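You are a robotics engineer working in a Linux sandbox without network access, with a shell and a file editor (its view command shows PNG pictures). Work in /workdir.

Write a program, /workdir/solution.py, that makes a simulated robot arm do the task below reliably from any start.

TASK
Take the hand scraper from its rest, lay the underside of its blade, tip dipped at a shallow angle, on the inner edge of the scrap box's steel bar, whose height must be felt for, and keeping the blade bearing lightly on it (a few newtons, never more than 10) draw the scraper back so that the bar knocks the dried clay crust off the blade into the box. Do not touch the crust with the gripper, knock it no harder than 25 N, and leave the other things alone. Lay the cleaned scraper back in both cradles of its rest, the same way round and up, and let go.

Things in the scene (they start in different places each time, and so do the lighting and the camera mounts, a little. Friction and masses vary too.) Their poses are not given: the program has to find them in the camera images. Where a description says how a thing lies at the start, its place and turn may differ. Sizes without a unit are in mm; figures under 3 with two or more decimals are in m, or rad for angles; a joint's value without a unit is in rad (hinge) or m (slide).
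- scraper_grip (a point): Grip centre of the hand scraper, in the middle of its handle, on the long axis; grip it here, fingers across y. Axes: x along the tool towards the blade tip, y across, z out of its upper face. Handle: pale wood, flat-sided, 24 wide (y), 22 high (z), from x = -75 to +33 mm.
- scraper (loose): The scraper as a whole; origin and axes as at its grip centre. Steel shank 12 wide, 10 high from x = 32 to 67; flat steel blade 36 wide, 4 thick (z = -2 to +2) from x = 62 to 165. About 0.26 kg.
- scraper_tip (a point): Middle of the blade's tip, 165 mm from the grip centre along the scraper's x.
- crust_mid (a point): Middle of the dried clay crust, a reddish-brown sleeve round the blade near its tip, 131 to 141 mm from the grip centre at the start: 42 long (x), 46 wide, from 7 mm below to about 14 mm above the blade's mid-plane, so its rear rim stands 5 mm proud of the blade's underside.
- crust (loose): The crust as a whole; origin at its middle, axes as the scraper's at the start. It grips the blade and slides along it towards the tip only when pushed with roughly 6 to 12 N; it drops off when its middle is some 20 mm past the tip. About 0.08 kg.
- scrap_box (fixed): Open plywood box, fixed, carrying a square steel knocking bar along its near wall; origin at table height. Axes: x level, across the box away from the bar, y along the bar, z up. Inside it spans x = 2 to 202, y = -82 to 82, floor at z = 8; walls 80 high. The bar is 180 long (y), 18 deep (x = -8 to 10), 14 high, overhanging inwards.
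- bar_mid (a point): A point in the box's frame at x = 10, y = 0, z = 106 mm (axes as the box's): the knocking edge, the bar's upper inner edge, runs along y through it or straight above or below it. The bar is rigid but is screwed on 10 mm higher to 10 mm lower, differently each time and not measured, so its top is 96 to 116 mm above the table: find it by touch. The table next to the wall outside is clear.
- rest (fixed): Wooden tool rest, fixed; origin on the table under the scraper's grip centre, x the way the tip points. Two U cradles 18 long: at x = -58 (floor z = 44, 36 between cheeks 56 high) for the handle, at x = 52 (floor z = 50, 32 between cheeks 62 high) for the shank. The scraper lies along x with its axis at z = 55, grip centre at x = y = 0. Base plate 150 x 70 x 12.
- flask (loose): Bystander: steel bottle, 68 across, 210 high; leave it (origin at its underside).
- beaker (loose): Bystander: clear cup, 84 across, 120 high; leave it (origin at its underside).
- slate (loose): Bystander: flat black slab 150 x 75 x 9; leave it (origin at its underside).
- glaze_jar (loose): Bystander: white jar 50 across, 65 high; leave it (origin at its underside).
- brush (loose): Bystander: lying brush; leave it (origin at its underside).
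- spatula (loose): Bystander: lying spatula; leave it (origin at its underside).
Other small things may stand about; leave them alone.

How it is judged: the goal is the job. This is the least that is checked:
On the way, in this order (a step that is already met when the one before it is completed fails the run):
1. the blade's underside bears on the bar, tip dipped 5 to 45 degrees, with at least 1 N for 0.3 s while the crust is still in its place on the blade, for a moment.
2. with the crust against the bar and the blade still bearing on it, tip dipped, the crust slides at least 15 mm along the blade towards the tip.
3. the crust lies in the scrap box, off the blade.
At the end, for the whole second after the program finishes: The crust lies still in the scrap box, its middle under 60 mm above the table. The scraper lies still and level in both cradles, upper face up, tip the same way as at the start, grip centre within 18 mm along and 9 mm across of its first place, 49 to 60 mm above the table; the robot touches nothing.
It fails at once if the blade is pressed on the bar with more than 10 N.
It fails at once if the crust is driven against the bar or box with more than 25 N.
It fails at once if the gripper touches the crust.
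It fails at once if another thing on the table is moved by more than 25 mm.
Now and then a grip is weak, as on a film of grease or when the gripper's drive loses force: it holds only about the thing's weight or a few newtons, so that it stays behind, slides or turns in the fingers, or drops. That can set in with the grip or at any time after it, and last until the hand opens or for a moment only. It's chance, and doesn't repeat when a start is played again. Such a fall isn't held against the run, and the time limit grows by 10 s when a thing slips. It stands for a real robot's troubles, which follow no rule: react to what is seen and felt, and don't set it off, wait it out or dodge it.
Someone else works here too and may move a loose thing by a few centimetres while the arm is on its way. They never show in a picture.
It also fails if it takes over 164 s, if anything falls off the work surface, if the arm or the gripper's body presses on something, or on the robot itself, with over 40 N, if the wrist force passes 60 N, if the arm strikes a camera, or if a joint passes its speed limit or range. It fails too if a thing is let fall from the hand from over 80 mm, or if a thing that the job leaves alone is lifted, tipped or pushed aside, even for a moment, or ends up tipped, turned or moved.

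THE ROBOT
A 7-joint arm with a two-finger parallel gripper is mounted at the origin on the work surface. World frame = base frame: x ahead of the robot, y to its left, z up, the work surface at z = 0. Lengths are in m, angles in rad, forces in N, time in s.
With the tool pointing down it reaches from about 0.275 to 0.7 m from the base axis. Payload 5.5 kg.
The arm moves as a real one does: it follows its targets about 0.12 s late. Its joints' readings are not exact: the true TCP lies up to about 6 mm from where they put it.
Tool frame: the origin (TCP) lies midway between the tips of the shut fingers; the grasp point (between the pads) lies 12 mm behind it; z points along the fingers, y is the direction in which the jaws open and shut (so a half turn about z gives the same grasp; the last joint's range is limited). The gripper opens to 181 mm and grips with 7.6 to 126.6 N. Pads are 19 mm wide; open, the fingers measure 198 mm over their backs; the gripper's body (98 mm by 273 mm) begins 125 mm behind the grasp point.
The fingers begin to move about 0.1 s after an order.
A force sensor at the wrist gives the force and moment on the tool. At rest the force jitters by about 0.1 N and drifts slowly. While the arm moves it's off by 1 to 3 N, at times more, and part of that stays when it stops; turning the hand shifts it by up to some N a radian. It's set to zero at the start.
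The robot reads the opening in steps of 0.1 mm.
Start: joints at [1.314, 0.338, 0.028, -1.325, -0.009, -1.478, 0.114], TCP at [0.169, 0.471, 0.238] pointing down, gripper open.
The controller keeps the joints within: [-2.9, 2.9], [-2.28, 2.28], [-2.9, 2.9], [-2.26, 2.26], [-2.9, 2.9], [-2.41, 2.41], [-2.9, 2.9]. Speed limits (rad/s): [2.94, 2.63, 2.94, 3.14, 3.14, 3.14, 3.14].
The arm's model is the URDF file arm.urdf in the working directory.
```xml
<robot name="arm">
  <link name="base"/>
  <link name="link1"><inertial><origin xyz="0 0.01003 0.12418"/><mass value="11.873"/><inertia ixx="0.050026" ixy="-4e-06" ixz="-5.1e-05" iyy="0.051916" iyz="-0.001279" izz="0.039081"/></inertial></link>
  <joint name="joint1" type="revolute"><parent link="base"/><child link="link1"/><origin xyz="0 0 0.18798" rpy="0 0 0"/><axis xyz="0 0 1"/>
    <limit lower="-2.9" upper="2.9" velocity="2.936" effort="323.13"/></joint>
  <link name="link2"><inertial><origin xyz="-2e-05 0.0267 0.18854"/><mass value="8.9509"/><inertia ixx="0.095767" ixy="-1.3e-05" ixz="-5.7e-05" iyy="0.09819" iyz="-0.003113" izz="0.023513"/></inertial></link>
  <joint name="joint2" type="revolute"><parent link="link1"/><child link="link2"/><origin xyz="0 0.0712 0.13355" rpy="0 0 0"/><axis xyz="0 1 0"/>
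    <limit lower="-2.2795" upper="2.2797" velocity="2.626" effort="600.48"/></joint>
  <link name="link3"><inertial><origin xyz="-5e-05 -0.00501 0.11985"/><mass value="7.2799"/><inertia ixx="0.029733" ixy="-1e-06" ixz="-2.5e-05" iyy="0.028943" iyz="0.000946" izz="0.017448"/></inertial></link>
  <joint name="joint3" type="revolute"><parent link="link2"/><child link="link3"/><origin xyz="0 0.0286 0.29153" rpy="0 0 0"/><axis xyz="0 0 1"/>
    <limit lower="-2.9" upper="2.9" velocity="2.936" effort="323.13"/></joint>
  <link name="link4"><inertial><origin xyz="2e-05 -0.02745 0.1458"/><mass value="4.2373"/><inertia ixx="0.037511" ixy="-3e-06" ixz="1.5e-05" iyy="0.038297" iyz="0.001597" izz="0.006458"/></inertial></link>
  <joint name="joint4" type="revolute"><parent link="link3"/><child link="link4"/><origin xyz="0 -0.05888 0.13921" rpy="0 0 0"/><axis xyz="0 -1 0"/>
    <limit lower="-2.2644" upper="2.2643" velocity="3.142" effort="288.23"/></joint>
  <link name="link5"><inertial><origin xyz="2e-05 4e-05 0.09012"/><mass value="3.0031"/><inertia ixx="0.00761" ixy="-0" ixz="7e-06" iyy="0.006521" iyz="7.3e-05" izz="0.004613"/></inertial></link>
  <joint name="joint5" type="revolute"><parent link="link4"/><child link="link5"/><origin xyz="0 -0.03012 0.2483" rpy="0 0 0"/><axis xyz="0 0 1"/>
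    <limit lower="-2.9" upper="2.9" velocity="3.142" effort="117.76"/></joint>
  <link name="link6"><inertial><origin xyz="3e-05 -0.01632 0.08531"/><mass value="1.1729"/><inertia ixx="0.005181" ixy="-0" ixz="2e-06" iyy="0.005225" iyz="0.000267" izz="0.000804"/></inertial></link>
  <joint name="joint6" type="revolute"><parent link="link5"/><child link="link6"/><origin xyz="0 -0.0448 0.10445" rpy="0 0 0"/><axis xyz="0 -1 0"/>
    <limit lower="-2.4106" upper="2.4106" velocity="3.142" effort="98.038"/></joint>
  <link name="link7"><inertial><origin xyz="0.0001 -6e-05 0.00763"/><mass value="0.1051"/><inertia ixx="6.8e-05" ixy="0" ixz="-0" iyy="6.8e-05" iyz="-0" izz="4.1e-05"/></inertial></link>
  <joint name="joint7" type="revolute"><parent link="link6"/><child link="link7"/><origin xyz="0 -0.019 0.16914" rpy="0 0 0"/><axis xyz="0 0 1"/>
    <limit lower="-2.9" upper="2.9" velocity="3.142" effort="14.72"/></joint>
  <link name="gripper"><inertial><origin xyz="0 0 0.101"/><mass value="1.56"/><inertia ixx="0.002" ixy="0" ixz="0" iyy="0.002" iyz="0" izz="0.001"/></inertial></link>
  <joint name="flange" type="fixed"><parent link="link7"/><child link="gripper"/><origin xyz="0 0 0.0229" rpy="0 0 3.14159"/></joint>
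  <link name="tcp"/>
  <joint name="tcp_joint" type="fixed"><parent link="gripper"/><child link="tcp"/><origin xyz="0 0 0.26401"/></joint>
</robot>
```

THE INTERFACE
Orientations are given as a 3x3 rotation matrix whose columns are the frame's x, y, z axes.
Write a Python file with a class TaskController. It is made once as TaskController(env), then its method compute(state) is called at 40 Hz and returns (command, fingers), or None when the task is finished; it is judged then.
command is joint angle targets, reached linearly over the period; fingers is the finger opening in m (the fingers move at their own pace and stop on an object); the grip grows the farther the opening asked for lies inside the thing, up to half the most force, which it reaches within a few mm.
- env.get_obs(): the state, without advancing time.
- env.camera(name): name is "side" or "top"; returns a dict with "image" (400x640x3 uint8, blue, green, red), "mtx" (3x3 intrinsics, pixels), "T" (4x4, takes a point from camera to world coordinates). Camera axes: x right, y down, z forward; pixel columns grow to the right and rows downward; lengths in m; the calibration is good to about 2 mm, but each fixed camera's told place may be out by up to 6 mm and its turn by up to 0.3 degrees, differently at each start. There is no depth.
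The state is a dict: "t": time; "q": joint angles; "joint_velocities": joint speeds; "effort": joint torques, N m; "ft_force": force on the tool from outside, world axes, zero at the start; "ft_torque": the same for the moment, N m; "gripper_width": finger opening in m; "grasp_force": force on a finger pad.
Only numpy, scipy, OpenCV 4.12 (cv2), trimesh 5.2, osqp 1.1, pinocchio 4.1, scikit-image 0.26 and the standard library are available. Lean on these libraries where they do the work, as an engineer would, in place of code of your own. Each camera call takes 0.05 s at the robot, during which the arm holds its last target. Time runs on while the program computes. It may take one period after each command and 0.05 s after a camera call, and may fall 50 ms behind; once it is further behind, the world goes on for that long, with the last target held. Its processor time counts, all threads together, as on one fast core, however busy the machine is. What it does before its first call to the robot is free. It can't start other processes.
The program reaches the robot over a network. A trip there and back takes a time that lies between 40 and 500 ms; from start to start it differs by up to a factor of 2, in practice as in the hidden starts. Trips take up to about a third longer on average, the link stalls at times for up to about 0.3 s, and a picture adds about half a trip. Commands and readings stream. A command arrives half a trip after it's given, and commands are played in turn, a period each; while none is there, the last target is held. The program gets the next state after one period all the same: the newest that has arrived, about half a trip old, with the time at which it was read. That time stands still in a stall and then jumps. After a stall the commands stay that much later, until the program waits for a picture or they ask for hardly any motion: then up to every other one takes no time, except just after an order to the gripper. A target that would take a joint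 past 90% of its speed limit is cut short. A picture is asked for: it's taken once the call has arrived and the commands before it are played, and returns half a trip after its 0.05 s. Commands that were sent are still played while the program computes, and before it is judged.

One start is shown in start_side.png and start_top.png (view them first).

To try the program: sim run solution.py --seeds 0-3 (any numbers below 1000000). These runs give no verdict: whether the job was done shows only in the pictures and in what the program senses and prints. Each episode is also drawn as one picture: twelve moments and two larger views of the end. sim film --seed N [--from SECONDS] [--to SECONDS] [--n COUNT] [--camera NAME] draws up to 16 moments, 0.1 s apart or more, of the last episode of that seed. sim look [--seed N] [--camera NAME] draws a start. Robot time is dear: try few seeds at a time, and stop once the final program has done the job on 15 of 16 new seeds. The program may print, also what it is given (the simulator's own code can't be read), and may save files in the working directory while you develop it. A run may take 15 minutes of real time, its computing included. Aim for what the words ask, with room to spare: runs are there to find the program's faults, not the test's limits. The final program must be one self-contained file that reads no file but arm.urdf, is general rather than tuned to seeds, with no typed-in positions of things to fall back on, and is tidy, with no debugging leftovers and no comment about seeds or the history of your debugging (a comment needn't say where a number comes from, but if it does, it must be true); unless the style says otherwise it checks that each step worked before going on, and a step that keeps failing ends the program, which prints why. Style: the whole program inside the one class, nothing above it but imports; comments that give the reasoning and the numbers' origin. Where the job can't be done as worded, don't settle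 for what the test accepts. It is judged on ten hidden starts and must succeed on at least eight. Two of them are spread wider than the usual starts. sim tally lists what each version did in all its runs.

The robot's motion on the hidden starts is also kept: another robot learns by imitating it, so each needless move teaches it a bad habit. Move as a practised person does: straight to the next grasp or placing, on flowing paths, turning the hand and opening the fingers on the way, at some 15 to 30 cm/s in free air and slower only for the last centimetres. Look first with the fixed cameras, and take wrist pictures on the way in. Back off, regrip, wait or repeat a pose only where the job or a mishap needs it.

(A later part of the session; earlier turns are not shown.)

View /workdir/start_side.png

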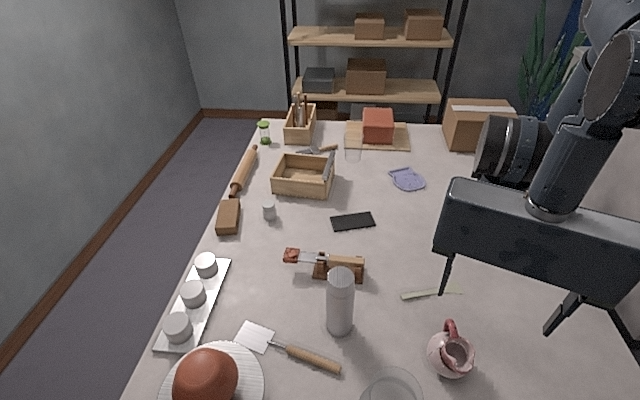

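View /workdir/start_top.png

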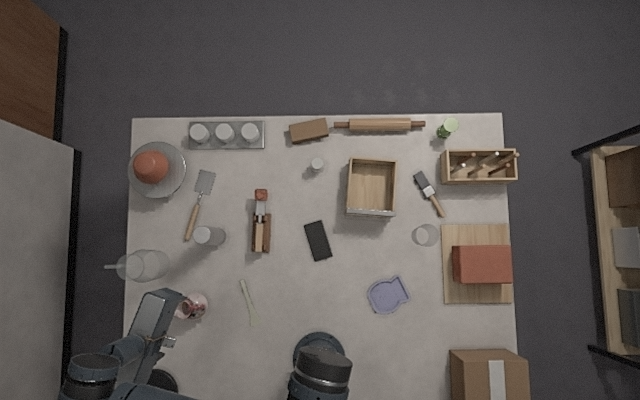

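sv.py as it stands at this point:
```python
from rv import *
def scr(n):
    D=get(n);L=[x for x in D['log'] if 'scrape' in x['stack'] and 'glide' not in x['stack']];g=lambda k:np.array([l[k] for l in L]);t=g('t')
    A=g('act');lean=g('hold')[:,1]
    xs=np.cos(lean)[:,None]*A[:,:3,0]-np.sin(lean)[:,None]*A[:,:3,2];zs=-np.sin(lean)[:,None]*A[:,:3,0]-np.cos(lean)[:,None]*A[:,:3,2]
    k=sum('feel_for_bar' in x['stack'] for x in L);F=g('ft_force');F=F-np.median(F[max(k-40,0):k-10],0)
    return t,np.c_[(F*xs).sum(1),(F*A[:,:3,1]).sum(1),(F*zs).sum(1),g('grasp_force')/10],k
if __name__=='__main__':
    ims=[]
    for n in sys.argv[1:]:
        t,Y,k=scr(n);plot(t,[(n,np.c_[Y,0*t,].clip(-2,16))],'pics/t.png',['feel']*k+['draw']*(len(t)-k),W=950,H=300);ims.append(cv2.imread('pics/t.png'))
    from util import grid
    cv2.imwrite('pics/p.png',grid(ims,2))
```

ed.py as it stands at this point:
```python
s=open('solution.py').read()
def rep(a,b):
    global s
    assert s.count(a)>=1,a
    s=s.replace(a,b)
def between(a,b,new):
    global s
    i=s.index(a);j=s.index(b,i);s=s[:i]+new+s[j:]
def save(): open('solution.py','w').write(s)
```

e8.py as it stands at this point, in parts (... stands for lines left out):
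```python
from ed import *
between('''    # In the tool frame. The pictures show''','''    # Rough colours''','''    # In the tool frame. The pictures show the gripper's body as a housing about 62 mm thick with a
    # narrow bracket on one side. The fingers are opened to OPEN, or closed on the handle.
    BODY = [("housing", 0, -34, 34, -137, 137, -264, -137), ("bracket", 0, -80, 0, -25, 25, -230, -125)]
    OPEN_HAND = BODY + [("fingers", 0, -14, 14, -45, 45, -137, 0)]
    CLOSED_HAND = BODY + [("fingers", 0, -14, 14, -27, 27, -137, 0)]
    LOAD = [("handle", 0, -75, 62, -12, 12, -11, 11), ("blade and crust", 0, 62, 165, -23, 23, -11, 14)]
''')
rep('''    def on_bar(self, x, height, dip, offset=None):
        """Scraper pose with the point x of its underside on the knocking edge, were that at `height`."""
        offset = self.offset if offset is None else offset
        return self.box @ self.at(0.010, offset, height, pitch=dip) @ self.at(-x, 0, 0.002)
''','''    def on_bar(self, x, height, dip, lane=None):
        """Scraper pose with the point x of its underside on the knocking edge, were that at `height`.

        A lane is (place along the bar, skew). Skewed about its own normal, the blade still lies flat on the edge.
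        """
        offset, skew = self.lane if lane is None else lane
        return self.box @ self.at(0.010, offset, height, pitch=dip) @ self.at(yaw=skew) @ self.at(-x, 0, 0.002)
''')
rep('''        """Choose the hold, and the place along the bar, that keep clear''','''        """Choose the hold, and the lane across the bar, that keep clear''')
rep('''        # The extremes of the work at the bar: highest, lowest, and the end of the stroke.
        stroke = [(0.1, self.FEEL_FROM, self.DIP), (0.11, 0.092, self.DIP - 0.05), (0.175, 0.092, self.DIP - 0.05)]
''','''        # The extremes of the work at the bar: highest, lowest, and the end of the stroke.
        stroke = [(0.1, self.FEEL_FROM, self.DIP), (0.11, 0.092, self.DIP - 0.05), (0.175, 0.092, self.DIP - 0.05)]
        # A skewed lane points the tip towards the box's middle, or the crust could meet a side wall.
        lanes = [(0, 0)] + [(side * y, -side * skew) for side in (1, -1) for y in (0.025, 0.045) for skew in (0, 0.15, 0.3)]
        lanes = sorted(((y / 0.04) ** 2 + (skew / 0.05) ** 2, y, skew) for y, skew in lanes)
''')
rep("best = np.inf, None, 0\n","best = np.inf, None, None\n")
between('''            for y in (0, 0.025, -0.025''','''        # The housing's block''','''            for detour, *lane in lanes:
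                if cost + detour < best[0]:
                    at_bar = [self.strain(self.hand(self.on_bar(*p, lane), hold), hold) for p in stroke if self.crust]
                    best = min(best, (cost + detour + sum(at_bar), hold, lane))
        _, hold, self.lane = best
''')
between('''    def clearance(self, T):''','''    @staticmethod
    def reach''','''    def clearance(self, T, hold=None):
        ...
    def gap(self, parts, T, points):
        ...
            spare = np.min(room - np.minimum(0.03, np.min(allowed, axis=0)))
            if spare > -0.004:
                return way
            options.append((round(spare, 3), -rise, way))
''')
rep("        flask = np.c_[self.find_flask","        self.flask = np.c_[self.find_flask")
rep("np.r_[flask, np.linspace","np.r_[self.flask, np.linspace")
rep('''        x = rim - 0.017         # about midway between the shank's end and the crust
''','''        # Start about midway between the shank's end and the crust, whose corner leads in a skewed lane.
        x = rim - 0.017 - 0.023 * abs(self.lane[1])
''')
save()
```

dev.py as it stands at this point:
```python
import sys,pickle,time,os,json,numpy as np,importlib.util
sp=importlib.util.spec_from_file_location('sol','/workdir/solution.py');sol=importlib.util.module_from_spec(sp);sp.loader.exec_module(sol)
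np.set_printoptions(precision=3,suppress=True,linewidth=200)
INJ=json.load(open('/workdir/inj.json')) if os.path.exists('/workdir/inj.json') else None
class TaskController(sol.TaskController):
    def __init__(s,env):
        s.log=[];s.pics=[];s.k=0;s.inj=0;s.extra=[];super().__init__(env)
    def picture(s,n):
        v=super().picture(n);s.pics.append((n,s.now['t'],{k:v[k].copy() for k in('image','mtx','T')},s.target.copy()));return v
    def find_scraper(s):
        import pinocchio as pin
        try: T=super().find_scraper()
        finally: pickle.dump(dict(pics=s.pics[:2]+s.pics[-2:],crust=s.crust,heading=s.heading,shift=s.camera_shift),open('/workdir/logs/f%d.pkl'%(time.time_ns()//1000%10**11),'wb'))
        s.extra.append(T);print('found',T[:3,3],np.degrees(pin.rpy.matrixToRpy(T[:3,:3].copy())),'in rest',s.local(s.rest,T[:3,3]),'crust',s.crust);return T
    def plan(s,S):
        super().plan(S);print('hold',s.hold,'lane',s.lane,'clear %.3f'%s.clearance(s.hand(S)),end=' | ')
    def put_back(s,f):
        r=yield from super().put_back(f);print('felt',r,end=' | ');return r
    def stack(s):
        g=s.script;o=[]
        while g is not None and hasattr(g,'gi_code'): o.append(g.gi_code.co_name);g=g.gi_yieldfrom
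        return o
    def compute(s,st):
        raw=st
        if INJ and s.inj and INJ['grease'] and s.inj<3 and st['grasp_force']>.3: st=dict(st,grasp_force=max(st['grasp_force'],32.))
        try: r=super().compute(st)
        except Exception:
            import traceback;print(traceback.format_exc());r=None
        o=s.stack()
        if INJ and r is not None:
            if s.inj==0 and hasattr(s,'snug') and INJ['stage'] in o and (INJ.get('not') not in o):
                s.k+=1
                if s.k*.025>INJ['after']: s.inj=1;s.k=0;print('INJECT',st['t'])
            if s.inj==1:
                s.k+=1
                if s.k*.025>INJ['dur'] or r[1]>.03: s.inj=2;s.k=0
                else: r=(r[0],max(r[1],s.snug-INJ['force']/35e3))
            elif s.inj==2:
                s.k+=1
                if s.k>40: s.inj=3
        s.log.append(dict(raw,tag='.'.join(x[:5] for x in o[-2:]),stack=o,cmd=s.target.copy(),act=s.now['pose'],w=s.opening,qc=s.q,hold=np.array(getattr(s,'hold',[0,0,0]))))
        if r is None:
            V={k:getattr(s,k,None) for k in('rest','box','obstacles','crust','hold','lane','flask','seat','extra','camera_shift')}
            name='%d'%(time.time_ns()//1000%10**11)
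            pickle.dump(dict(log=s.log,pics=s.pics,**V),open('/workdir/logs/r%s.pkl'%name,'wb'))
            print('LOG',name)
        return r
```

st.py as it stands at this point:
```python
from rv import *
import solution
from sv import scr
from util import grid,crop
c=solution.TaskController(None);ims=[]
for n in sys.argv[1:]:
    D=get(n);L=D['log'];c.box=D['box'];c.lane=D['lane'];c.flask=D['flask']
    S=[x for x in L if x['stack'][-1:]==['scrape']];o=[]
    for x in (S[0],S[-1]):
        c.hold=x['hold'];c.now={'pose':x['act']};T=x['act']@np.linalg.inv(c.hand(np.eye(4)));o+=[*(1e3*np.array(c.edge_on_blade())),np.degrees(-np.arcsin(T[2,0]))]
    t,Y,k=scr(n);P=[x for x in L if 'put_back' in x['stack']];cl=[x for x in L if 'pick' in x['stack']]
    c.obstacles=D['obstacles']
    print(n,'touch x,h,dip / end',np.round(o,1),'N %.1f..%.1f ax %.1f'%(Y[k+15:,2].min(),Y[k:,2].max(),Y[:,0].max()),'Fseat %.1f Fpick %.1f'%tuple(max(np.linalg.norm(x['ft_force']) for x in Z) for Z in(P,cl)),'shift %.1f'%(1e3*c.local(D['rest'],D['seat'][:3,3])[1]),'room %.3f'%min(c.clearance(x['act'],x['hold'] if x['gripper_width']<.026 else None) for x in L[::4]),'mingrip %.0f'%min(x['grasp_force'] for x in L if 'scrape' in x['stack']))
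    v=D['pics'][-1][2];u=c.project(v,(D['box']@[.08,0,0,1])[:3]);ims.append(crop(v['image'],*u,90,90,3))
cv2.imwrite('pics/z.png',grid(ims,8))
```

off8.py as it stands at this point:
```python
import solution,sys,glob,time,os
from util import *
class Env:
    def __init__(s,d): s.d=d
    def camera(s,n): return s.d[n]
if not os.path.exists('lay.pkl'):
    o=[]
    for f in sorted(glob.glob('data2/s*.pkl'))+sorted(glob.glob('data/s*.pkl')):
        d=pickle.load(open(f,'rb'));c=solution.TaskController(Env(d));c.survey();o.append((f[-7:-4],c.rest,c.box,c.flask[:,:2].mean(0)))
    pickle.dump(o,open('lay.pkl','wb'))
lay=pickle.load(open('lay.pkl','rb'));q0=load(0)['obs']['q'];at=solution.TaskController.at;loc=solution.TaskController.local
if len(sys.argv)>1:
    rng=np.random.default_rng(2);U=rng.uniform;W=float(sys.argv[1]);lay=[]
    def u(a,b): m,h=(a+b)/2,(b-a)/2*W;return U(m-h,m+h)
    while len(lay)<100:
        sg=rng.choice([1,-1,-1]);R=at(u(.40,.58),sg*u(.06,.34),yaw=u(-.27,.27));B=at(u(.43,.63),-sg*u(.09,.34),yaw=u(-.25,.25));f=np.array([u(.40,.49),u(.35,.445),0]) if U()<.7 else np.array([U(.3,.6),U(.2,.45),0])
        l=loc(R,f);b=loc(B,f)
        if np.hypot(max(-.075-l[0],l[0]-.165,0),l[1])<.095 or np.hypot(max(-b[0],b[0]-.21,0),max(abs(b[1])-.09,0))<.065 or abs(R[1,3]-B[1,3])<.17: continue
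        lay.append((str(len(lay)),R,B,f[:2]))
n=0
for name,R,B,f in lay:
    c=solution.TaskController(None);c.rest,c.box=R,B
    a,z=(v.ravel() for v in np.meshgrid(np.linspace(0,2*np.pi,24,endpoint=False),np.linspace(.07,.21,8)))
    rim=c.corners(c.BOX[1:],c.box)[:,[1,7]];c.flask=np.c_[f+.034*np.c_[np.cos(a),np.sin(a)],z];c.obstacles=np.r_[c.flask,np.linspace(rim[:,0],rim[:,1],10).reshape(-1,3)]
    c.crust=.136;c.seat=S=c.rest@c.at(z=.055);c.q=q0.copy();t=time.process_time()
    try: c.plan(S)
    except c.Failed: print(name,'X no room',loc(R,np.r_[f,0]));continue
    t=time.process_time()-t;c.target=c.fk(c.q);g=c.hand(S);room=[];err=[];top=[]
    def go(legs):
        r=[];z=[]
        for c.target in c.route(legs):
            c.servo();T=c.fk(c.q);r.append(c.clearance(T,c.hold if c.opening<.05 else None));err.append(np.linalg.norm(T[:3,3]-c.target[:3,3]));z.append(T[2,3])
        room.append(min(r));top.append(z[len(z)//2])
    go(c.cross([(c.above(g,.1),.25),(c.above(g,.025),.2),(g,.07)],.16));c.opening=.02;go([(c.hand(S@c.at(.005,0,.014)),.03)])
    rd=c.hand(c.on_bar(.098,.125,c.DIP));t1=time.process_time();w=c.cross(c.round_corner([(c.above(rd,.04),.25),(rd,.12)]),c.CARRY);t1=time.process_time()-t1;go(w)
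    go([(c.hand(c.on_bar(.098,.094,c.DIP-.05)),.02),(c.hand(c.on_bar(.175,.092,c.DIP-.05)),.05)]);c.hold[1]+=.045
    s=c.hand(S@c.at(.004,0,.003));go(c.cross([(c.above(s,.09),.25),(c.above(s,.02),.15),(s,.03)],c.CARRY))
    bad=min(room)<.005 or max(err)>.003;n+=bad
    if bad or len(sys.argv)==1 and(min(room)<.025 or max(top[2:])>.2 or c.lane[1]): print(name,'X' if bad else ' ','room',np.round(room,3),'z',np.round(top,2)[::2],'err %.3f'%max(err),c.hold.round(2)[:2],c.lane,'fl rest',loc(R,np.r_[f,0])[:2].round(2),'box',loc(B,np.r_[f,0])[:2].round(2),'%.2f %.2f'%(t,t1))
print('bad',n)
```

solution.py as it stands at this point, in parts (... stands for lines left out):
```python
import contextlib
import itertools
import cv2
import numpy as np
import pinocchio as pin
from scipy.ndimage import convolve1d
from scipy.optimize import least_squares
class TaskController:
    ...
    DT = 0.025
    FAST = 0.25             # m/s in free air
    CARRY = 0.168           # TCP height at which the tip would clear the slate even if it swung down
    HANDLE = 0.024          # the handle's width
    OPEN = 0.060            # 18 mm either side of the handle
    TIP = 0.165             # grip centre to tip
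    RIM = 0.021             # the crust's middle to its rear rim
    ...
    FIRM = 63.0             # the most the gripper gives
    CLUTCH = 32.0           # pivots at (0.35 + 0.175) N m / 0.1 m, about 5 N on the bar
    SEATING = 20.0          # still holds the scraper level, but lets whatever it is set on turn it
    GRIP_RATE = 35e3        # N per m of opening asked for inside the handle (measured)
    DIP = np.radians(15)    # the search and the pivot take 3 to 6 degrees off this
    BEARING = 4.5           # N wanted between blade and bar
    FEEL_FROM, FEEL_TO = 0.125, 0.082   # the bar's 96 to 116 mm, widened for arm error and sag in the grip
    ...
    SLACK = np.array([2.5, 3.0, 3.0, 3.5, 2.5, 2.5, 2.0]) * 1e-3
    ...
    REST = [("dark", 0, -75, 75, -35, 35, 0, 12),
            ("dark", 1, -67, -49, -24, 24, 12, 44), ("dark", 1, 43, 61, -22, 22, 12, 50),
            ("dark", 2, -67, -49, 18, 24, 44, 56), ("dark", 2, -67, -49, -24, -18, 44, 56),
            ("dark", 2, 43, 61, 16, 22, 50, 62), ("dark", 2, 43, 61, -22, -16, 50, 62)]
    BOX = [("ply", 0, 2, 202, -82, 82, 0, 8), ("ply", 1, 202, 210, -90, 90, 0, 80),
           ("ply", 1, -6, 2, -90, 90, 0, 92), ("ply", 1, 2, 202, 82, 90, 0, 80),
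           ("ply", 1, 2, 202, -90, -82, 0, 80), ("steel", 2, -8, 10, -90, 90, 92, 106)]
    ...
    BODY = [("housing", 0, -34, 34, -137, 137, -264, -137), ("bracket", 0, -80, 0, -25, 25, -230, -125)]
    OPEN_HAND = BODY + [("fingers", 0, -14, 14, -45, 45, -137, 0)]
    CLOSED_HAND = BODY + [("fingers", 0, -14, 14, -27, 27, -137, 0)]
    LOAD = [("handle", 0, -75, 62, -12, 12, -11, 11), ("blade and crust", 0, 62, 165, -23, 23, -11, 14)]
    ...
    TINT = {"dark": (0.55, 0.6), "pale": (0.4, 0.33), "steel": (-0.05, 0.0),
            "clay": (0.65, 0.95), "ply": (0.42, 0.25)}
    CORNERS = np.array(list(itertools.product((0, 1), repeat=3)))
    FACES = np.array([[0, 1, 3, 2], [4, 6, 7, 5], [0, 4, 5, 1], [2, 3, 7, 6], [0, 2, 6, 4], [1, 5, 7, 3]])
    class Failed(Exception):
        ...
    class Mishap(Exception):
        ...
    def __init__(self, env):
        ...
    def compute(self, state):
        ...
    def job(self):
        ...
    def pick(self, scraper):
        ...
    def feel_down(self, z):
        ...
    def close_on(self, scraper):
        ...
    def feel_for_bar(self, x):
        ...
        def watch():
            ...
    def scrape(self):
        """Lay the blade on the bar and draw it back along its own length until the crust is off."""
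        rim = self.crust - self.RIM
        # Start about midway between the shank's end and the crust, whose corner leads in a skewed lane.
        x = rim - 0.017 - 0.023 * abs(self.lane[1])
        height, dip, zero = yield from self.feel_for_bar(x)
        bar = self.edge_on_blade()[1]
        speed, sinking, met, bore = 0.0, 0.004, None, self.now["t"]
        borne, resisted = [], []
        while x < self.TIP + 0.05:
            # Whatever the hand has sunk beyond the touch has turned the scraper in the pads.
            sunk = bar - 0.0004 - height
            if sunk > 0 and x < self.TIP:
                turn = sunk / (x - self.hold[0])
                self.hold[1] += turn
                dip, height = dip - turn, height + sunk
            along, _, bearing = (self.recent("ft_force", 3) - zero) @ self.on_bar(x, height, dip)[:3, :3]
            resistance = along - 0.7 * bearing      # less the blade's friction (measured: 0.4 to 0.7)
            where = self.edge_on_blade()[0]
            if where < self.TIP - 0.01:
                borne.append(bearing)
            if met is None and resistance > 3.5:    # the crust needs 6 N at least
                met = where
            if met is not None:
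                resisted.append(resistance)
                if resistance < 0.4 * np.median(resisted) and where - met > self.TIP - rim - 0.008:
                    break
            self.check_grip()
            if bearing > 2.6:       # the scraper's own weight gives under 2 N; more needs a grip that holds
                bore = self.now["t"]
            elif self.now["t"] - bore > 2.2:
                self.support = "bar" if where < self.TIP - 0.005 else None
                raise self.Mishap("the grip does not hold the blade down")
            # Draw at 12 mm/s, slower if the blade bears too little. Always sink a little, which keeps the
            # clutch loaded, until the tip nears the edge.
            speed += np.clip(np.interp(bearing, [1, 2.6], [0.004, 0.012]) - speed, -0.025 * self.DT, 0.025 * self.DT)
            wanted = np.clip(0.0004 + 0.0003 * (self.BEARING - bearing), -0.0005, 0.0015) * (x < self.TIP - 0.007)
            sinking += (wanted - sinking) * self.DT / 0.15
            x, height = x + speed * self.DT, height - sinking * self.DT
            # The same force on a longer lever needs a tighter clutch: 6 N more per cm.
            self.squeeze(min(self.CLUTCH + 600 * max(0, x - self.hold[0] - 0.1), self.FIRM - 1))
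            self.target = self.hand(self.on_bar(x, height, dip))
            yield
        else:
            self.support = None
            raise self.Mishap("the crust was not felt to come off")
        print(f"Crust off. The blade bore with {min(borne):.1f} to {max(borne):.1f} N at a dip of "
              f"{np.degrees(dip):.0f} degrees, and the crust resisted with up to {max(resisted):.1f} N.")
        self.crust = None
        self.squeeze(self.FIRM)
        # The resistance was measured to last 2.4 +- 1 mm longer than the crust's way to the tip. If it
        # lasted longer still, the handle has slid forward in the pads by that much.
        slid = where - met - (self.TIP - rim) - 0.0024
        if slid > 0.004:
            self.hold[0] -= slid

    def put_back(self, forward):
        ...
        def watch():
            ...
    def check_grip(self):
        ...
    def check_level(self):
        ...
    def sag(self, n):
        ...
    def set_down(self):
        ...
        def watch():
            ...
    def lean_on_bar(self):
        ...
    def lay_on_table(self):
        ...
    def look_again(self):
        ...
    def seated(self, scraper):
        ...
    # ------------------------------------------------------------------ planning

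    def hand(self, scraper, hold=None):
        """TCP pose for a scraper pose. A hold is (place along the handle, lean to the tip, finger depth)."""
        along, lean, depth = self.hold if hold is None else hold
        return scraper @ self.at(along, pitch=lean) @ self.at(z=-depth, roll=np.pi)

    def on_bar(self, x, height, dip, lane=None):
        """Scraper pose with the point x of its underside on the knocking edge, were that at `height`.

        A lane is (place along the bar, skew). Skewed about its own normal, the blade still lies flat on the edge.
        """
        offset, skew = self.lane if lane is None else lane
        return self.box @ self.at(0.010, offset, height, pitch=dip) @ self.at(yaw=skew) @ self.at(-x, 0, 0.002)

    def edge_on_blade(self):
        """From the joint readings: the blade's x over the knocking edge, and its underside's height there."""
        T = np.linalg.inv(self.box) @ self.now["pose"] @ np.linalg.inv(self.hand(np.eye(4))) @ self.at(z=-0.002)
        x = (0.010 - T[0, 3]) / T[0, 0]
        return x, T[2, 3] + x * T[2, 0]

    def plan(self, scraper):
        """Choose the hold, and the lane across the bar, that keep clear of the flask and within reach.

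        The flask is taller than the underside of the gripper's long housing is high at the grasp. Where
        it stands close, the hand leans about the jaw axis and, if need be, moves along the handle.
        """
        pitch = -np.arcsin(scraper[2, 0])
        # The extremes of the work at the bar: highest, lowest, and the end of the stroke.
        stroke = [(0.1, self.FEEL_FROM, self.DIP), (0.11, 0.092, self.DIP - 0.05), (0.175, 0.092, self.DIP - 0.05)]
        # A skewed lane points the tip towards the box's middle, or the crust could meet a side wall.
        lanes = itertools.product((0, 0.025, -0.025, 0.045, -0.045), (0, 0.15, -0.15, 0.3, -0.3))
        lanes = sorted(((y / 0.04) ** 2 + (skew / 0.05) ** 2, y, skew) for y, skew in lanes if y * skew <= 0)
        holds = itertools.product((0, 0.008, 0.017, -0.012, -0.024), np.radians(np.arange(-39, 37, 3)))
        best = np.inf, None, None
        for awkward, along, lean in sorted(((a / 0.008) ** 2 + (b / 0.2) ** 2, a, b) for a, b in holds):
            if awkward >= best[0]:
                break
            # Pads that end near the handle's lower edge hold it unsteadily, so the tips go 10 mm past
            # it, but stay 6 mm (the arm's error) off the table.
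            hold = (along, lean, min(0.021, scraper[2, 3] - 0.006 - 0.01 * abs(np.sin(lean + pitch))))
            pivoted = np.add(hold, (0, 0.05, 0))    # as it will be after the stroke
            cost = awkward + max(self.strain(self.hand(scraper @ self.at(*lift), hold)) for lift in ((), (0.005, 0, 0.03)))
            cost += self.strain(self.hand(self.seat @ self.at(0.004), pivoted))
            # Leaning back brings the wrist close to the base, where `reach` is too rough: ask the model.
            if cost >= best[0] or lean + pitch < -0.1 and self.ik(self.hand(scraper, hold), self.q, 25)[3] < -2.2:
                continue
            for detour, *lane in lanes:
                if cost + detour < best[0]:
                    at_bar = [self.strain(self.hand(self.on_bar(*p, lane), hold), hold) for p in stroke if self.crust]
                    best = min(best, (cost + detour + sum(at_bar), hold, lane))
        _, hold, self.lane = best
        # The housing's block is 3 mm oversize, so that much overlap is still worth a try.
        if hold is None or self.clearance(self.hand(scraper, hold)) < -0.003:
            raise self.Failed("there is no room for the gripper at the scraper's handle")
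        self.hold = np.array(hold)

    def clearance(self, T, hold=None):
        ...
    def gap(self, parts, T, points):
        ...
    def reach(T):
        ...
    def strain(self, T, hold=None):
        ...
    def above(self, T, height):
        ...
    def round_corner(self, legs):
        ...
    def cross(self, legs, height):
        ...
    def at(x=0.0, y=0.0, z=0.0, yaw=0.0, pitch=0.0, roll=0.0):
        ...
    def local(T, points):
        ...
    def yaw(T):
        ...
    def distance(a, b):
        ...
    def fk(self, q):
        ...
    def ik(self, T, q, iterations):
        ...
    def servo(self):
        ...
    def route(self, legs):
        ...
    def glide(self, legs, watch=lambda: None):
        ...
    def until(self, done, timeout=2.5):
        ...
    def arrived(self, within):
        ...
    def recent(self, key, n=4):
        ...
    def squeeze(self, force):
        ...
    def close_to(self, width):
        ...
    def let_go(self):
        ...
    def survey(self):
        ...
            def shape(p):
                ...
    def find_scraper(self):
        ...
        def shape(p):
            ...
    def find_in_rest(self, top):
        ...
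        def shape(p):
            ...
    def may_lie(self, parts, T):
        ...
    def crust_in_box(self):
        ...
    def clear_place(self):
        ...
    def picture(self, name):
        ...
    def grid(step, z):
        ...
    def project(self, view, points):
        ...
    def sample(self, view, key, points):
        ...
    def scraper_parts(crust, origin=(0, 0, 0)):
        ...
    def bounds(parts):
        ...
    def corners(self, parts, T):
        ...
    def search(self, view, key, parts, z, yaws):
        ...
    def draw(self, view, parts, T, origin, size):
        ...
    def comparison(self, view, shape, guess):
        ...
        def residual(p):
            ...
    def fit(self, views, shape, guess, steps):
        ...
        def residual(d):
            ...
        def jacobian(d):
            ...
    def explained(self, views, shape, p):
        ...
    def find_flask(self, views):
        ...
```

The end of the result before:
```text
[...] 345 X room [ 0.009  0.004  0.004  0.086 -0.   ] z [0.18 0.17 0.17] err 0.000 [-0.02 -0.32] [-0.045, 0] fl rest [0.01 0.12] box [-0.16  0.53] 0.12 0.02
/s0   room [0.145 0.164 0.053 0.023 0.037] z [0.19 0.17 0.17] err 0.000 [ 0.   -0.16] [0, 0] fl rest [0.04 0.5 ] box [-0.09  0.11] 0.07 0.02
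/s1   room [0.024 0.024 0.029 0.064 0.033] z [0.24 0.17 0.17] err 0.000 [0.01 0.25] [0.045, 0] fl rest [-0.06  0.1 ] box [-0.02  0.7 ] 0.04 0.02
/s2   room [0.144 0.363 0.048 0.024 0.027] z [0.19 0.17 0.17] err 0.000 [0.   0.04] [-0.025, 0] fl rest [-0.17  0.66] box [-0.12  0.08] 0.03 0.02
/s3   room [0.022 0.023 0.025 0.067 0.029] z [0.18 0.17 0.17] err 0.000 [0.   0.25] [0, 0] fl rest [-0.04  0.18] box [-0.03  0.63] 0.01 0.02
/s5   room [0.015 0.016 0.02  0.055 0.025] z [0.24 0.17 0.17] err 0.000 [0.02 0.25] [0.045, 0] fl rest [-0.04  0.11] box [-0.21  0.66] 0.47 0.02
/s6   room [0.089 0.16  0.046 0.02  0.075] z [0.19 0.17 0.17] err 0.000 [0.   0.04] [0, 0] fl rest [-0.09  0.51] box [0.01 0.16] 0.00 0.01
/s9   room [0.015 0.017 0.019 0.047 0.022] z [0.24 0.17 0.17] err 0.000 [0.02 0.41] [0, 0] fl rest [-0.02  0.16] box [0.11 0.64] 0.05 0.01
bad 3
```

```bash
cd /workdir && echo "# tight layouts" >> dev.py; sim run dev.py --seeds 301,307,310,333,345 | tee out.txt | grep -v drawn; N=$(grep -o 'LOG [0-9]*' out.txt | cut -c5-); python st.py $N; sim tally | tail -2; python sv.py $N;cp $(grep 'seed 307 drawn' out.txt | sed 's/.*: //') pics/a.png
```

View /workdir/pics/a.png

View /workdir/pics/p.png

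```text
seed 301: ran (31.26 s, 1.18 s of it while the program computed)
  peaks (forces smoothed over 0.04 s; joint_speed as a share of its limit): {'wrist_N': 19.7, 'joint_speed': 0.2}
  printed:
    hold [0.017 0.367 0.021] lane [0.045, 0] clear 0.006 | Crust off. The blade bore with 0.8 to 4.1 N at a dip of 10 degrees, and the crust resisted with up to 7.4 N.
    felt True | Done.
    LOG 22452420683
seed 307: ran (91.92 s, 3.56 s of it while the program computed)
  peaks (forces smoothed over 0.04 s; joint_speed as a share of its limit): {'wrist_N': 35.31, 'joint_speed': 0.25}
  printed:
    hold [ 0.008 -0.105  0.021] lane [0.045, -0.15] clear 0.246 | Mishap at 29.9 s: the grip does not hold the blade down
    found [0.431 0.117 0.013] [ 0.     2.005 -0.381] in rest [0.014 0.294 0.013] crust 0.1699641201416414
    hold [0.008 0.209 0.004] lane [0.045, -0.15] clear 0.030 | Crust off. The blade bore with 1.9 to 5.4 N at a dip of 10 degrees, and the crust resisted with up to 8.0 N.
    felt True | found [ 0.474 -0.174  0.055] [ 0.   -0.   10.04] in rest [0.005 0.    0.055] crust None
    Done.
    LOG 22528467481
seed 310: ran (36.68 s, 0.97 s of it while the program computed)
  peaks (forces smoothed over 0.04 s; joint_speed as a share of its limit): {'wrist_N': 18.42, 'joint_speed': 0.23}
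  printed:
    hold [ 0.    -0.209  0.021] lane [-0.045, 0.15] clear 0.221 | Crust off. The blade bore with 1.6 to 5.2 N at a dip of 9 degrees, and the crust resisted with up to 15.7 N.
    felt True | Done.
    LOG 22458643808
seed 333: ran (31.41 s, 0.83 s of it while the program computed)
  peaks (forces smoothed over 0.04 s; joint_speed as a share of its limit): {'wrist_N': 13.6, 'joint_speed': 0.32}
  printed:
    hold [-0.024 -0.419  0.021] lane [0, 0] clear 0.014 | Crust off. The blade bore with 1.6 to 5.6 N at a dip of 11 degrees, and the crust resisted with up to 9.7 N.
    felt True | Done.
    LOG 22454835608
seed 345: ran (31.65 s, 0.78 s of it while the program computed)
  peaks (forces smoothed over 0.04 s; joint_speed as a share of its limit): {'wrist_N': 11.51, 'joint_speed': 0.27}
  printed:
    hold [-0.024 -0.367  0.021] lane [-0.045, 0] clear 0.011 | Crust off. The blade bore with 1.9 to 5.8 N at a dip of 11 degrees, and the crust resisted with up to 8.5 N.
    felt True | Done.
    LOG 22491268545
5 run
22452420683 touch x,h,dip / end [101.4 120.6  12.7 166.4 117.8   9.5] N 0.8..4.3 ax 9.6 Fseat 21.2 Fpick 6.3 shift 9.1 room 0.003 mingrip 21
22528467481 touch x,h,dip / end [ 96.6  97.2  10.2 172.   94.3   9.6] N -0.4..5.3 ax 36.6 Fseat 5.7 Fpick 4.5 shift -4.7 room 0.011 mingrip 34
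22458643808 touch x,h,dip / end [ 94.6 102.9  10.8 167.3 100.3   8.7] N 2.1..5.5 ax 17.9 Fseat 5.7 Fpick 5.2 shift 3.9 room 0.026 mingrip 34
22454835608 touch x,h,dip / end [ 97.8 109.6  12.3 155.9 107.9  10.8] N 3.3..5.8 ax 12.9 Fseat 4.9 Fpick 4.2 shift 4.3 room 0.004 mingrip 34
22491268545 touch x,h,dip / end [ 92.2 116.7  12.7 161.3 116.1  10.7] N 3.0..5.9 ax 11.1 Fseat 4.7 Fpick 7.5 shift 0.0 room -0.000 mingrip 34
version 13, dev.py: 5 runs, on seeds 301,307,310,333,345; peak wrist force 35 N, highest fall 68 mm, largest shift of a thing to be left alone 0 mm
The program as it stands hasn't run.
```

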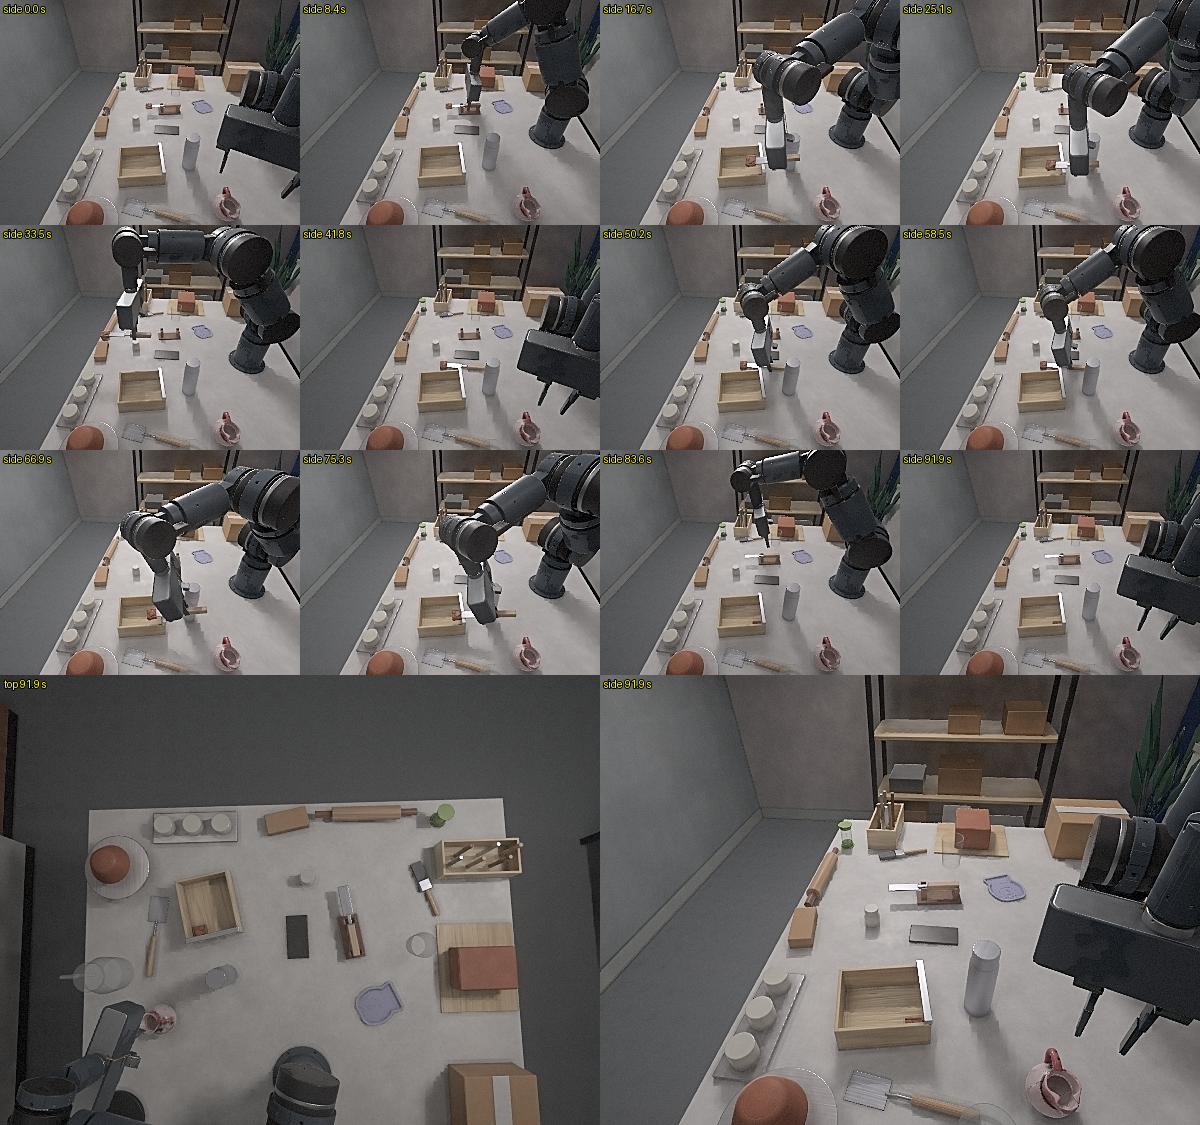

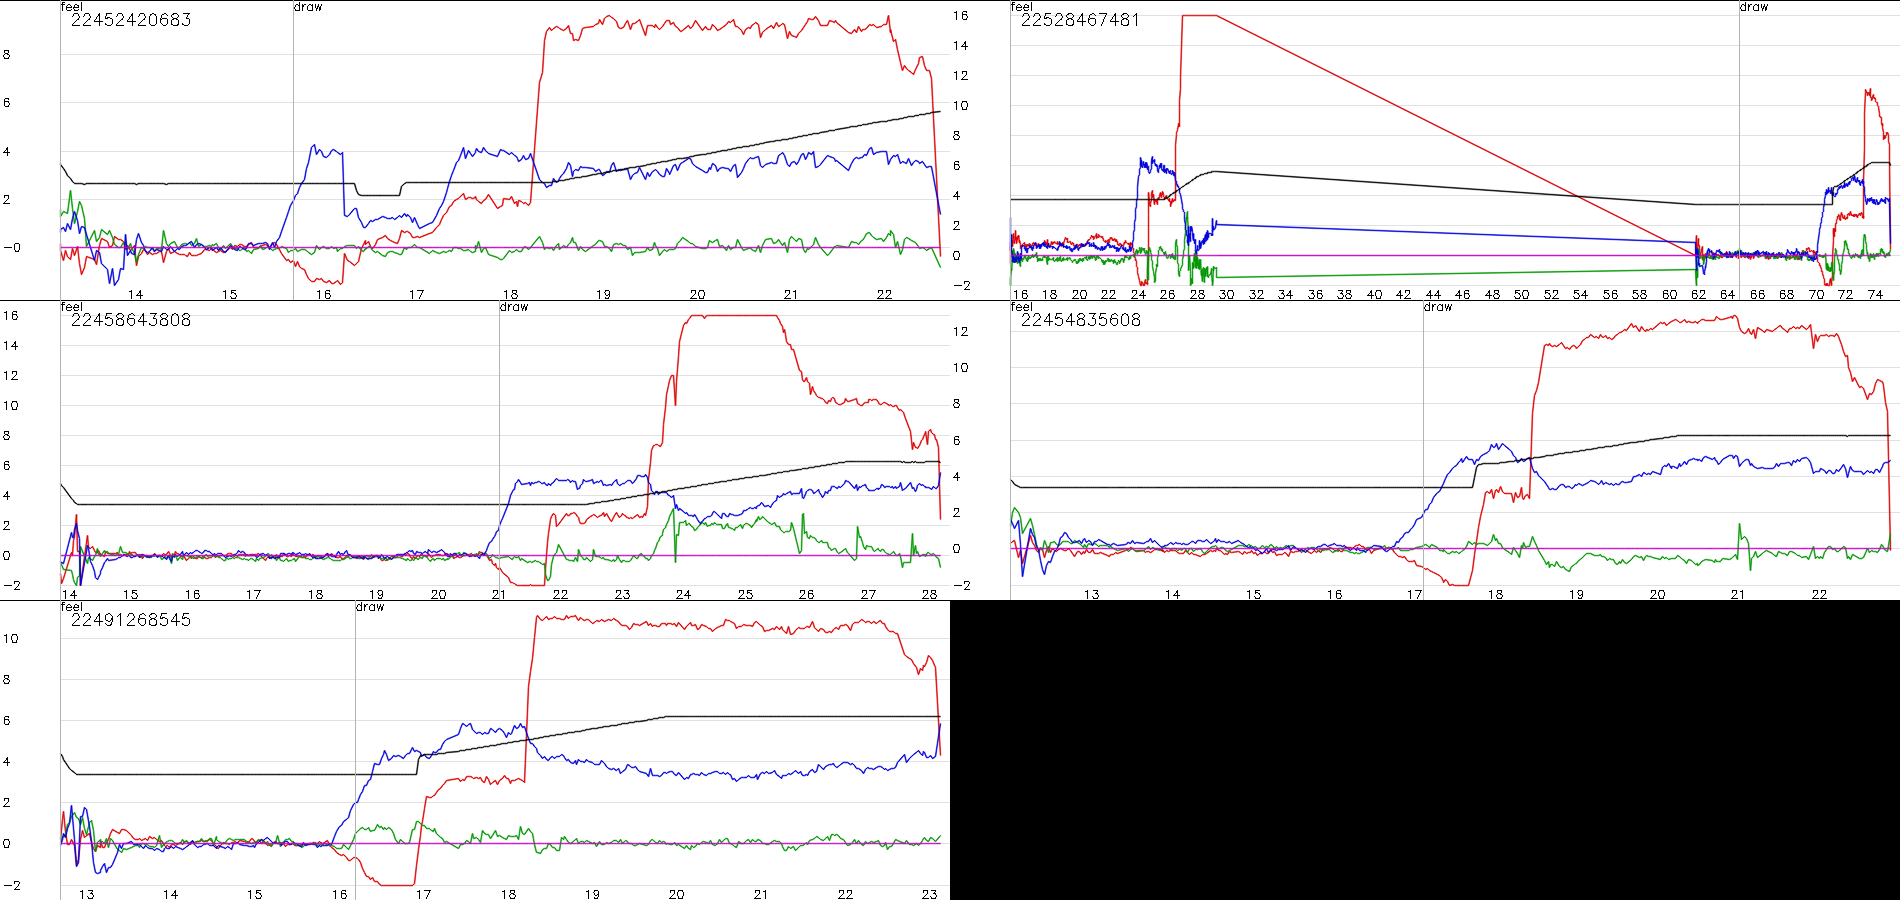

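```bash
cd /workdir && cat > e10.py <<'EOF'
from ed import *
between('''    def on_bar(self''','''    def edge_on_blade''','''    def on_bar(self, x, height, dip, offset=None):
        """Scraper pose with the point x of its underside on the knocking edge, were that at `height`.

        It is always square to the bar: met at an angle, the crust cocks and jams on the blade.
        """
        offset = self.offset if offset is None else offset
        return self.box @ self.at(0.010, offset, height, pitch=dip) @ self.at(-x, 0, 0.002)

''')
rep("and the lane across the bar, that","and the place along the bar, that")
between('''        # A skewed lane''','''        holds = ''','')
rep("best = np.inf, None, None\n","best = np.inf, None, 0\n")
between('''            for detour, *lane in lanes:''','''        # The housing's block''','''            for y in (0, 0.025, -0.025, 0.045, -0.045, 0.055, -0.055):     # at 59 mm the crust reaches a side wall
                aside = (y / 0.04) ** 2 + (y / 0.045) ** 12
                if cost + aside < best[0]:
                    at_bar = [self.strain(self.hand(self.on_bar(*p, y), hold), hold) for p in stroke if self.crust]
                    best = min(best, (cost + aside + sum(at_bar), hold, y))
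        _, hold, self.offset = best
''')
rep('''        # Start about midway between the shank's end and the crust, whose corner leads in a skewed lane.
        x = rim - 0.017 - 0.023 * abs(self.lane[1])
''','''        x = rim - 0.017         # about midway between the shank's end and the crust
''')
rep('''            if bearing > 2.6:       # the scraper's own weight gives under 2 N; more needs a grip that holds
                bore = self.now["t"]
            elif self.now["t"] - bore > 2.2:
''','''            # Only a grip that holds can pull the crust, or bear with more than the scraper's own 2 N. A
            # handle that merely settles in the pads was seen to unload the blade for 1 s.
            if bearing > 2.6 or along > 7:
                bore = self.now["t"]
            elif self.now["t"] - bore > 3:
''')
rep('''        stroke = [(0.1, self.FEEL_FROM, self.DIP), (0.11, 0.092, self.DIP - 0.05), (0.175, 0.092, self.DIP - 0.05)]
''','''        stroke = [(0.1, self.FEEL_FROM, self.DIP)] + [(x, 0.092, self.DIP - 0.05) for x in (0.11, 0.14, 0.175)]
''')
rep("# The extremes of the work at the bar: highest, lowest, and the end of the stroke.","# The extremes of the work at the bar: where the feeling starts, and the stroke on the lowest bar.")
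save()
EOF
python e10.py; sed -i "s/'lane',s.lane/'offset',s.offset/; s/'hold','lane'/'hold','offset'/" dev.py; sed -i "s/c.lane=D\['lane'\]/c.offset=D['offset']/" st.py; sed -i 's/c.lane/c.offset/' off5.py; sed -i 's/ or c.lane\[1\]//; s/c.lane/c.offset/' off8.py; python off8.py | cut -c1-170; python off8.py 1.3
```

```text
214   room [0.135 0.294 0.049 0.021 0.09 ] z [0.19 0.17 0.17] err 0.000 [ 0.   -0.01] 0 fl rest [-0.22  0.63] box [0.01 0.15] 0.01 0.02
301 X room [0.002 0.006 0.007 0.052 0.011] z [0.18 0.17 0.17] err 0.000 [0.02 0.41] 0.055 fl rest [-0.01  0.14] box [0.07 0.65] 0.19 0.02
305   room [0.023 0.023 0.027 0.05  0.031] z [0.24 0.17 0.17] err 0.000 [0.01 0.57] 0 fl rest [-0.02  0.13] box [-0.04  0.61] 0.05 0.02
307 X room [0.031 0.243 0.019 0.004 0.004] z [0.24 0.25 0.25] err 0.000 [ 0.02 -0.01] 0.055 fl rest [-0.04  0.44] box [-0.14 -0.01] 0.99 0.06
310   room [0.08  0.221 0.027 0.023 0.031] z [0.19 0.17 0.17] err 0.000 [ 0.   -0.16] -0.055 fl rest [-0.07  0.47] box [-0.07  0.03] 0.58 0.02
311   room [0.194 0.216 0.054 0.022 0.057] z [0.19 0.17 0.17] err 0.000 [ 0.   -0.11] 0 fl rest [-0.06  0.55] box [-0.04  0.14] 0.11 0.02
314   room [0.022 0.022 0.027 0.057 0.031] z [0.24 0.17 0.17] err 0.000 [0.02 0.15] 0.045 fl rest [-0.06  0.11] box [-0.18  0.66] 0.28 0.02
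318   room [0.186 0.283 0.057 0.023 0.037] z [0.19 0.17 0.17] err 0.000 [ 0.   -0.16] 0 fl rest [0.05 0.64] box [-0.09  0.14] 0.08 0.02
319   room [0.019 0.014 0.014 0.09  0.01 ] z [0.18 0.17 0.17] err 0.000 [-0.02 -0.27] 0 fl rest [0.03 0.1 ] box [-0.14  0.47] 0.10 0.01
328   room [0.104 0.223 0.056 0.023 0.051] z [0.19 0.17 0.17] err 0.000 [ 0.   -0.16] 0 fl rest [0.05 0.56] box [-0.06  0.13] 0.06 0.01
329   room [0.015 0.01  0.01  0.09  0.006] z [0.18 0.17 0.17] err 0.000 [-0.02 -0.27] 0 fl rest [0.02 0.15] box [0.13 0.71] 0.06 0.01
332   room [0.155 0.4   0.044 0.023 0.037] z [0.19 0.17 0.17] err 0.000 [ 0.   -0.16] 0 fl rest [-0.09  0.69] box [-0.11  0.1 ] 0.05 0.01
333 X room [0.014 0.009 0.009 0.089 0.004] z [0.18 0.17 0.17] err 0.000 [-0.02 -0.37] 0 fl rest [0.01 0.11] box [0.08 0.62] 0.06 0.01
339   room [0.006 0.008 0.01  0.049 0.015] z [0.24 0.17 0.17] err 0.000 [0.02 0.46] 0.045 fl rest [-0.01  0.11] box [-0.03  0.6 ] 0.08 0.01
340   room [0.148 0.281 0.04  0.023 0.044] z [0.19 0.17 0.17] err 0.000 [ 0.   -0.16] 0 fl rest [-0.2   0.58] box [-0.07  0.1 ] 0.05 0.01
345 X room [ 0.009  0.004  0.004  0.086 -0.   ] z [0.18 0.17 0.17] err 0.000 [-0.02 -0.32] -0.045 fl rest [0.01 0.12] box [-0.16  0.53] 0.09 0.01
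/s0   room [0.145 0.164 0.053 0.023 0.037] z [0.19 0.17 0.17] err 0.000 [ 0.   -0.16] 0 fl rest [0.04 0.5 ] box [-0.09  0.11] 0.05 0.01
/s1   room [0.024 0.024 0.029 0.064 0.033] z [0.24 0.17 0.17] err 0.000 [0.01 0.25] 0.045 fl rest [-0.06  0.1 ] box [-0.02  0.7 ] 0.05 0.01
/s2   room [0.144 0.362 0.049 0.025 0.03 ] z [0.19 0.17 0.17] err 0.000 [ 0.   -0.01] -0.025 fl rest [-0.17  0.66] box [-0.12  0.08] 0.04 0.01
/s3   room [0.022 0.023 0.025 0.067 0.029] z [0.18 0.17 0.17] err 0.000 [0.   0.25] 0 fl rest [-0.04  0.18] box [-0.03  0.63] 0.01 0.01
/s5   room [0.015 0.016 0.02  0.055 0.025] z [0.24 0.17 0.17] err 0.000 [0.02 0.25] 0.045 fl rest [-0.04  0.11] box [-0.21  0.66] 0.20 0.01
/s6   room [0.089 0.16  0.046 0.02  0.075] z [0.19 0.17 0.17] err 0.000 [0.   0.04] 0 fl rest [-0.09  0.51] box [0.01 0.16] 0.00 0.01
/s9   room [0.015 0.017 0.019 0.047 0.022] z [0.24 0.17 0.17] err 0.000 [0.02 0.41] 0 fl rest [-0.02  0.16] box [0.11 0.64] 0.05 0.01
bad 4
bad 0
```

```bash
cd /workdir && cat > e11.py <<'EOF'
from ed import *
between('''            for y in (0, 0.025, -0.025, 0.045''','''        self.hold = np.array(hold)''','''            for y in (0, 0.025, -0.025, 0.045, -0.045, 0.055, -0.055):
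                aside = (y / 0.04) ** 2 + 100 * (abs(y) > 0.05)     # a last resort: at 59 mm the crust is over a wall
                if cost + aside < best[0]:
                    best = min(best, (cost + aside + sum(self.strain(T, hold) for T in at_bar(hold, y)), hold, y))
        _, hold, self.offset = best
        # The housing's block is 3 mm oversize and the closed fingers' 6 mm, so that much overlap is worth a try.
        if hold is None or self.clearance(self.hand(scraper, hold)) < -0.003:
            raise self.Failed("there is no room for the gripper at the scraper's handle")
        if any(self.clearance(T, hold) < -0.006 for T in at_bar(hold, self.offset)):
            raise self.Failed("the flask stands in the way of the stroke")
''')
between('''        pitch = -np.arcsin(scraper[2, 0])''','''        holds = ''','''        def at_bar(hold, y):
            """The extremes of the work still to do at the bar: the start of the feeling, and the lowest stroke."""
            stroke = [(0.1, self.FEEL_FROM, self.DIP)] + [(x, 0.092, self.DIP - 0.05) for x in (0.11, 0.14, 0.175)]
            return [self.hand(self.on_bar(*p, y), hold) for p in stroke if self.crust]

        pitch = -np.arcsin(scraper[2, 0])
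''')
rep('''            cost = awkward + max(self.strain(self.hand(scraper @ self.at(*lift), hold)) for lift in ((), (0.005, 0, 0.03)))
            cost += self.strain(self.hand(self.seat @ self.at(0.004), pivoted))
''','''            cost = (awkward + max(self.strain(self.hand(T, hold)) for T in (scraper, scraper @ self.at(0.005, 0, 0.03)))
                    + self.strain(self.hand(self.seat @ self.at(0.004), pivoted)))
''')
save()
EOF
python e11.py; sed -i 's/^print(.bad.,n)/print("bad",n,np.sort(allr)[:12].round(3))/; s/^n=0/n=0;allr=[]/; s/;n+=bad/;n+=bad;allr.append(min(room))/' off8.py; python off8.py | cut -c1-170 | egrep 'X|310|bad'; python off8.py 1.4; sed -n '/def plan/,/def reach/p' solution.py
```

```text
301 X room [0.002 0.006 0.007 0.051 0.011] z [0.18 0.17 0.17] err 0.000 [0.02 0.41] 0.045 fl rest [-0.01  0.14] box [0.07 0.65] 0.18 0.02
307 X room [0.031 0.243 0.019 0.004 0.004] z [0.24 0.25 0.25] err 0.000 [ 0.02 -0.01] 0.055 fl rest [-0.04  0.44] box [-0.14 -0.01] 0.97 0.06
310   room [0.085 0.223 0.02  0.02  0.021] z [0.19 0.17 0.17] err 0.000 [-0.02 -0.22] -0.045 fl rest [-0.07  0.47] box [-0.07  0.03] 0.55 0.02
333 X room [0.014 0.009 0.009 0.089 0.004] z [0.18 0.17 0.17] err 0.000 [-0.02 -0.37] 0 fl rest [0.01 0.11] box [0.08 0.62] 0.09 0.02
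345 X room [ 0.009  0.004  0.004  0.086 -0.   ] z [0.18 0.17 0.17] err 0.000 [-0.02 -0.32] -0.045 fl rest [0.01 0.12] box [-0.16  0.53] 0.15 0.01
bad 4 [-0.     0.002  0.004  0.004  0.006  0.006  0.01   0.015  0.015  0.02   0.02   0.021]
bad 0 [0.006 0.014 0.017 0.021 0.021 0.023 0.023 0.023 0.023 0.023 0.023 0.024]
    def plan(self, scraper):
        """Choose the hold, and the place along the bar, that keep clear of the flask and within reach.

        The flask is taller than the underside of the gripper's long housing is high at the grasp. Where
        it stands close, the hand leans about the jaw axis and, if need be, moves along the handle.
        """
        def at_bar(hold, y):
            """The extremes of the work still to do at the bar: the start of the feeling, and the lowest stroke."""
            stroke = [(0.1, self.FEEL_FROM, self.DIP)] + [(x, 0.092, self.DIP - 0.05) for x in (0.11, 0.14, 0.175)]
            return [self.hand(self.on_bar(*p, y), hold) for p in stroke if self.crust]

        pitch = -np.arcsin(scraper[2, 0])
        holds = itertools.product((0, 0.008, 0.017, -0.012, -0.024), np.radians(np.arange(-39, 37, 3)))
        best = np.inf, None, 0
        for awkward, along, lean in sorted(((a / 0.008) ** 2 + (b / 0.2) ** 2, a, b) for a, b in holds):
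            if awkward >= best[0]:
                break
            # Pads that end near the handle's lower edge hold it unsteadily, so the tips go 10 mm past
            # it, but stay 6 mm (the arm's error) off the table.
            hold = (along, lean, min(0.021, scraper[2, 3] - 0.006 - 0.01 * abs(np.sin(lean + pitch))))
            pivoted = np.add(hold, (0, 0.05, 0))    # as it will be after the stroke
            cost = (awkward + max(self.strain(self.hand(T, hold)) for T in (scraper, scraper @ self.at(0.005, 0, 0.03)))
                    + self.strain(self.hand(self.seat @ self.at(0.004), pivoted)))
            # Leaning back brings the wrist close to the base, where `reach` is too rough: ask the model.
            if cost >= best[0] or lean + pitch < -0.1 and self.ik(self.hand(scraper, hold), self.q, 25)[3] < -2.2:
                continue
            for y in (0, 0.025, -0.025, 0.045, -0.045, 0.055, -0.055):
                aside = (y / 0.04) ** 2 + 100 * (abs(y) > 0.05)     # a last resort: at 59 mm the crust is over a wall
                if cost + aside < best[0]:
                    best = min(best, (cost + aside + sum(self.strain(T, hold) for T in at_bar(hold, y)), hold, y))
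        _, hold, self.offset = best
        # The housing's block is 3 mm oversize and the closed fingers' 6 mm, so that much overlap is worth a try.
        if hold is None or self.clearance(self.hand(scraper, hold)) < -0.003:
            raise self.Failed("there is no room for the gripper at the scraper's handle")
        if any(self.clearance(T, hold) < -0.006 for T in at_bar(hold, self.offset)):
            raise self.Failed("the flask stands in the way of the stroke")
        self.hold = np.array(hold)

    def clearance(self, T, hold=None):
        """Distance to the nearest obstacle from the open hand at T, or from hand and scraper in a hold."""
        if hold is None:
            return self.gap(self.OPEN_HAND, T, self.obstacles)
        return min(self.gap(self.CLOSED_HAND, T, self.obstacles),
                   self.gap(self.LOAD, T @ np.linalg.inv(self.hand(np.eye(4), hold)), self.flask))

    def gap(self, parts, T, points):
        """Distance from a shape at T to the nearest of the points; negative inside."""
        bounds, points = self.bounds(parts), self.local(T, points)[:, None]
        outside = np.maximum(bounds[..., 0] - points, points - bounds[..., 1])
        return np.min(np.linalg.norm(np.maximum(outside, 0), axis=2) + np.minimum(outside.max(2), 0))

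    @staticmethod
    def reach(T):
```

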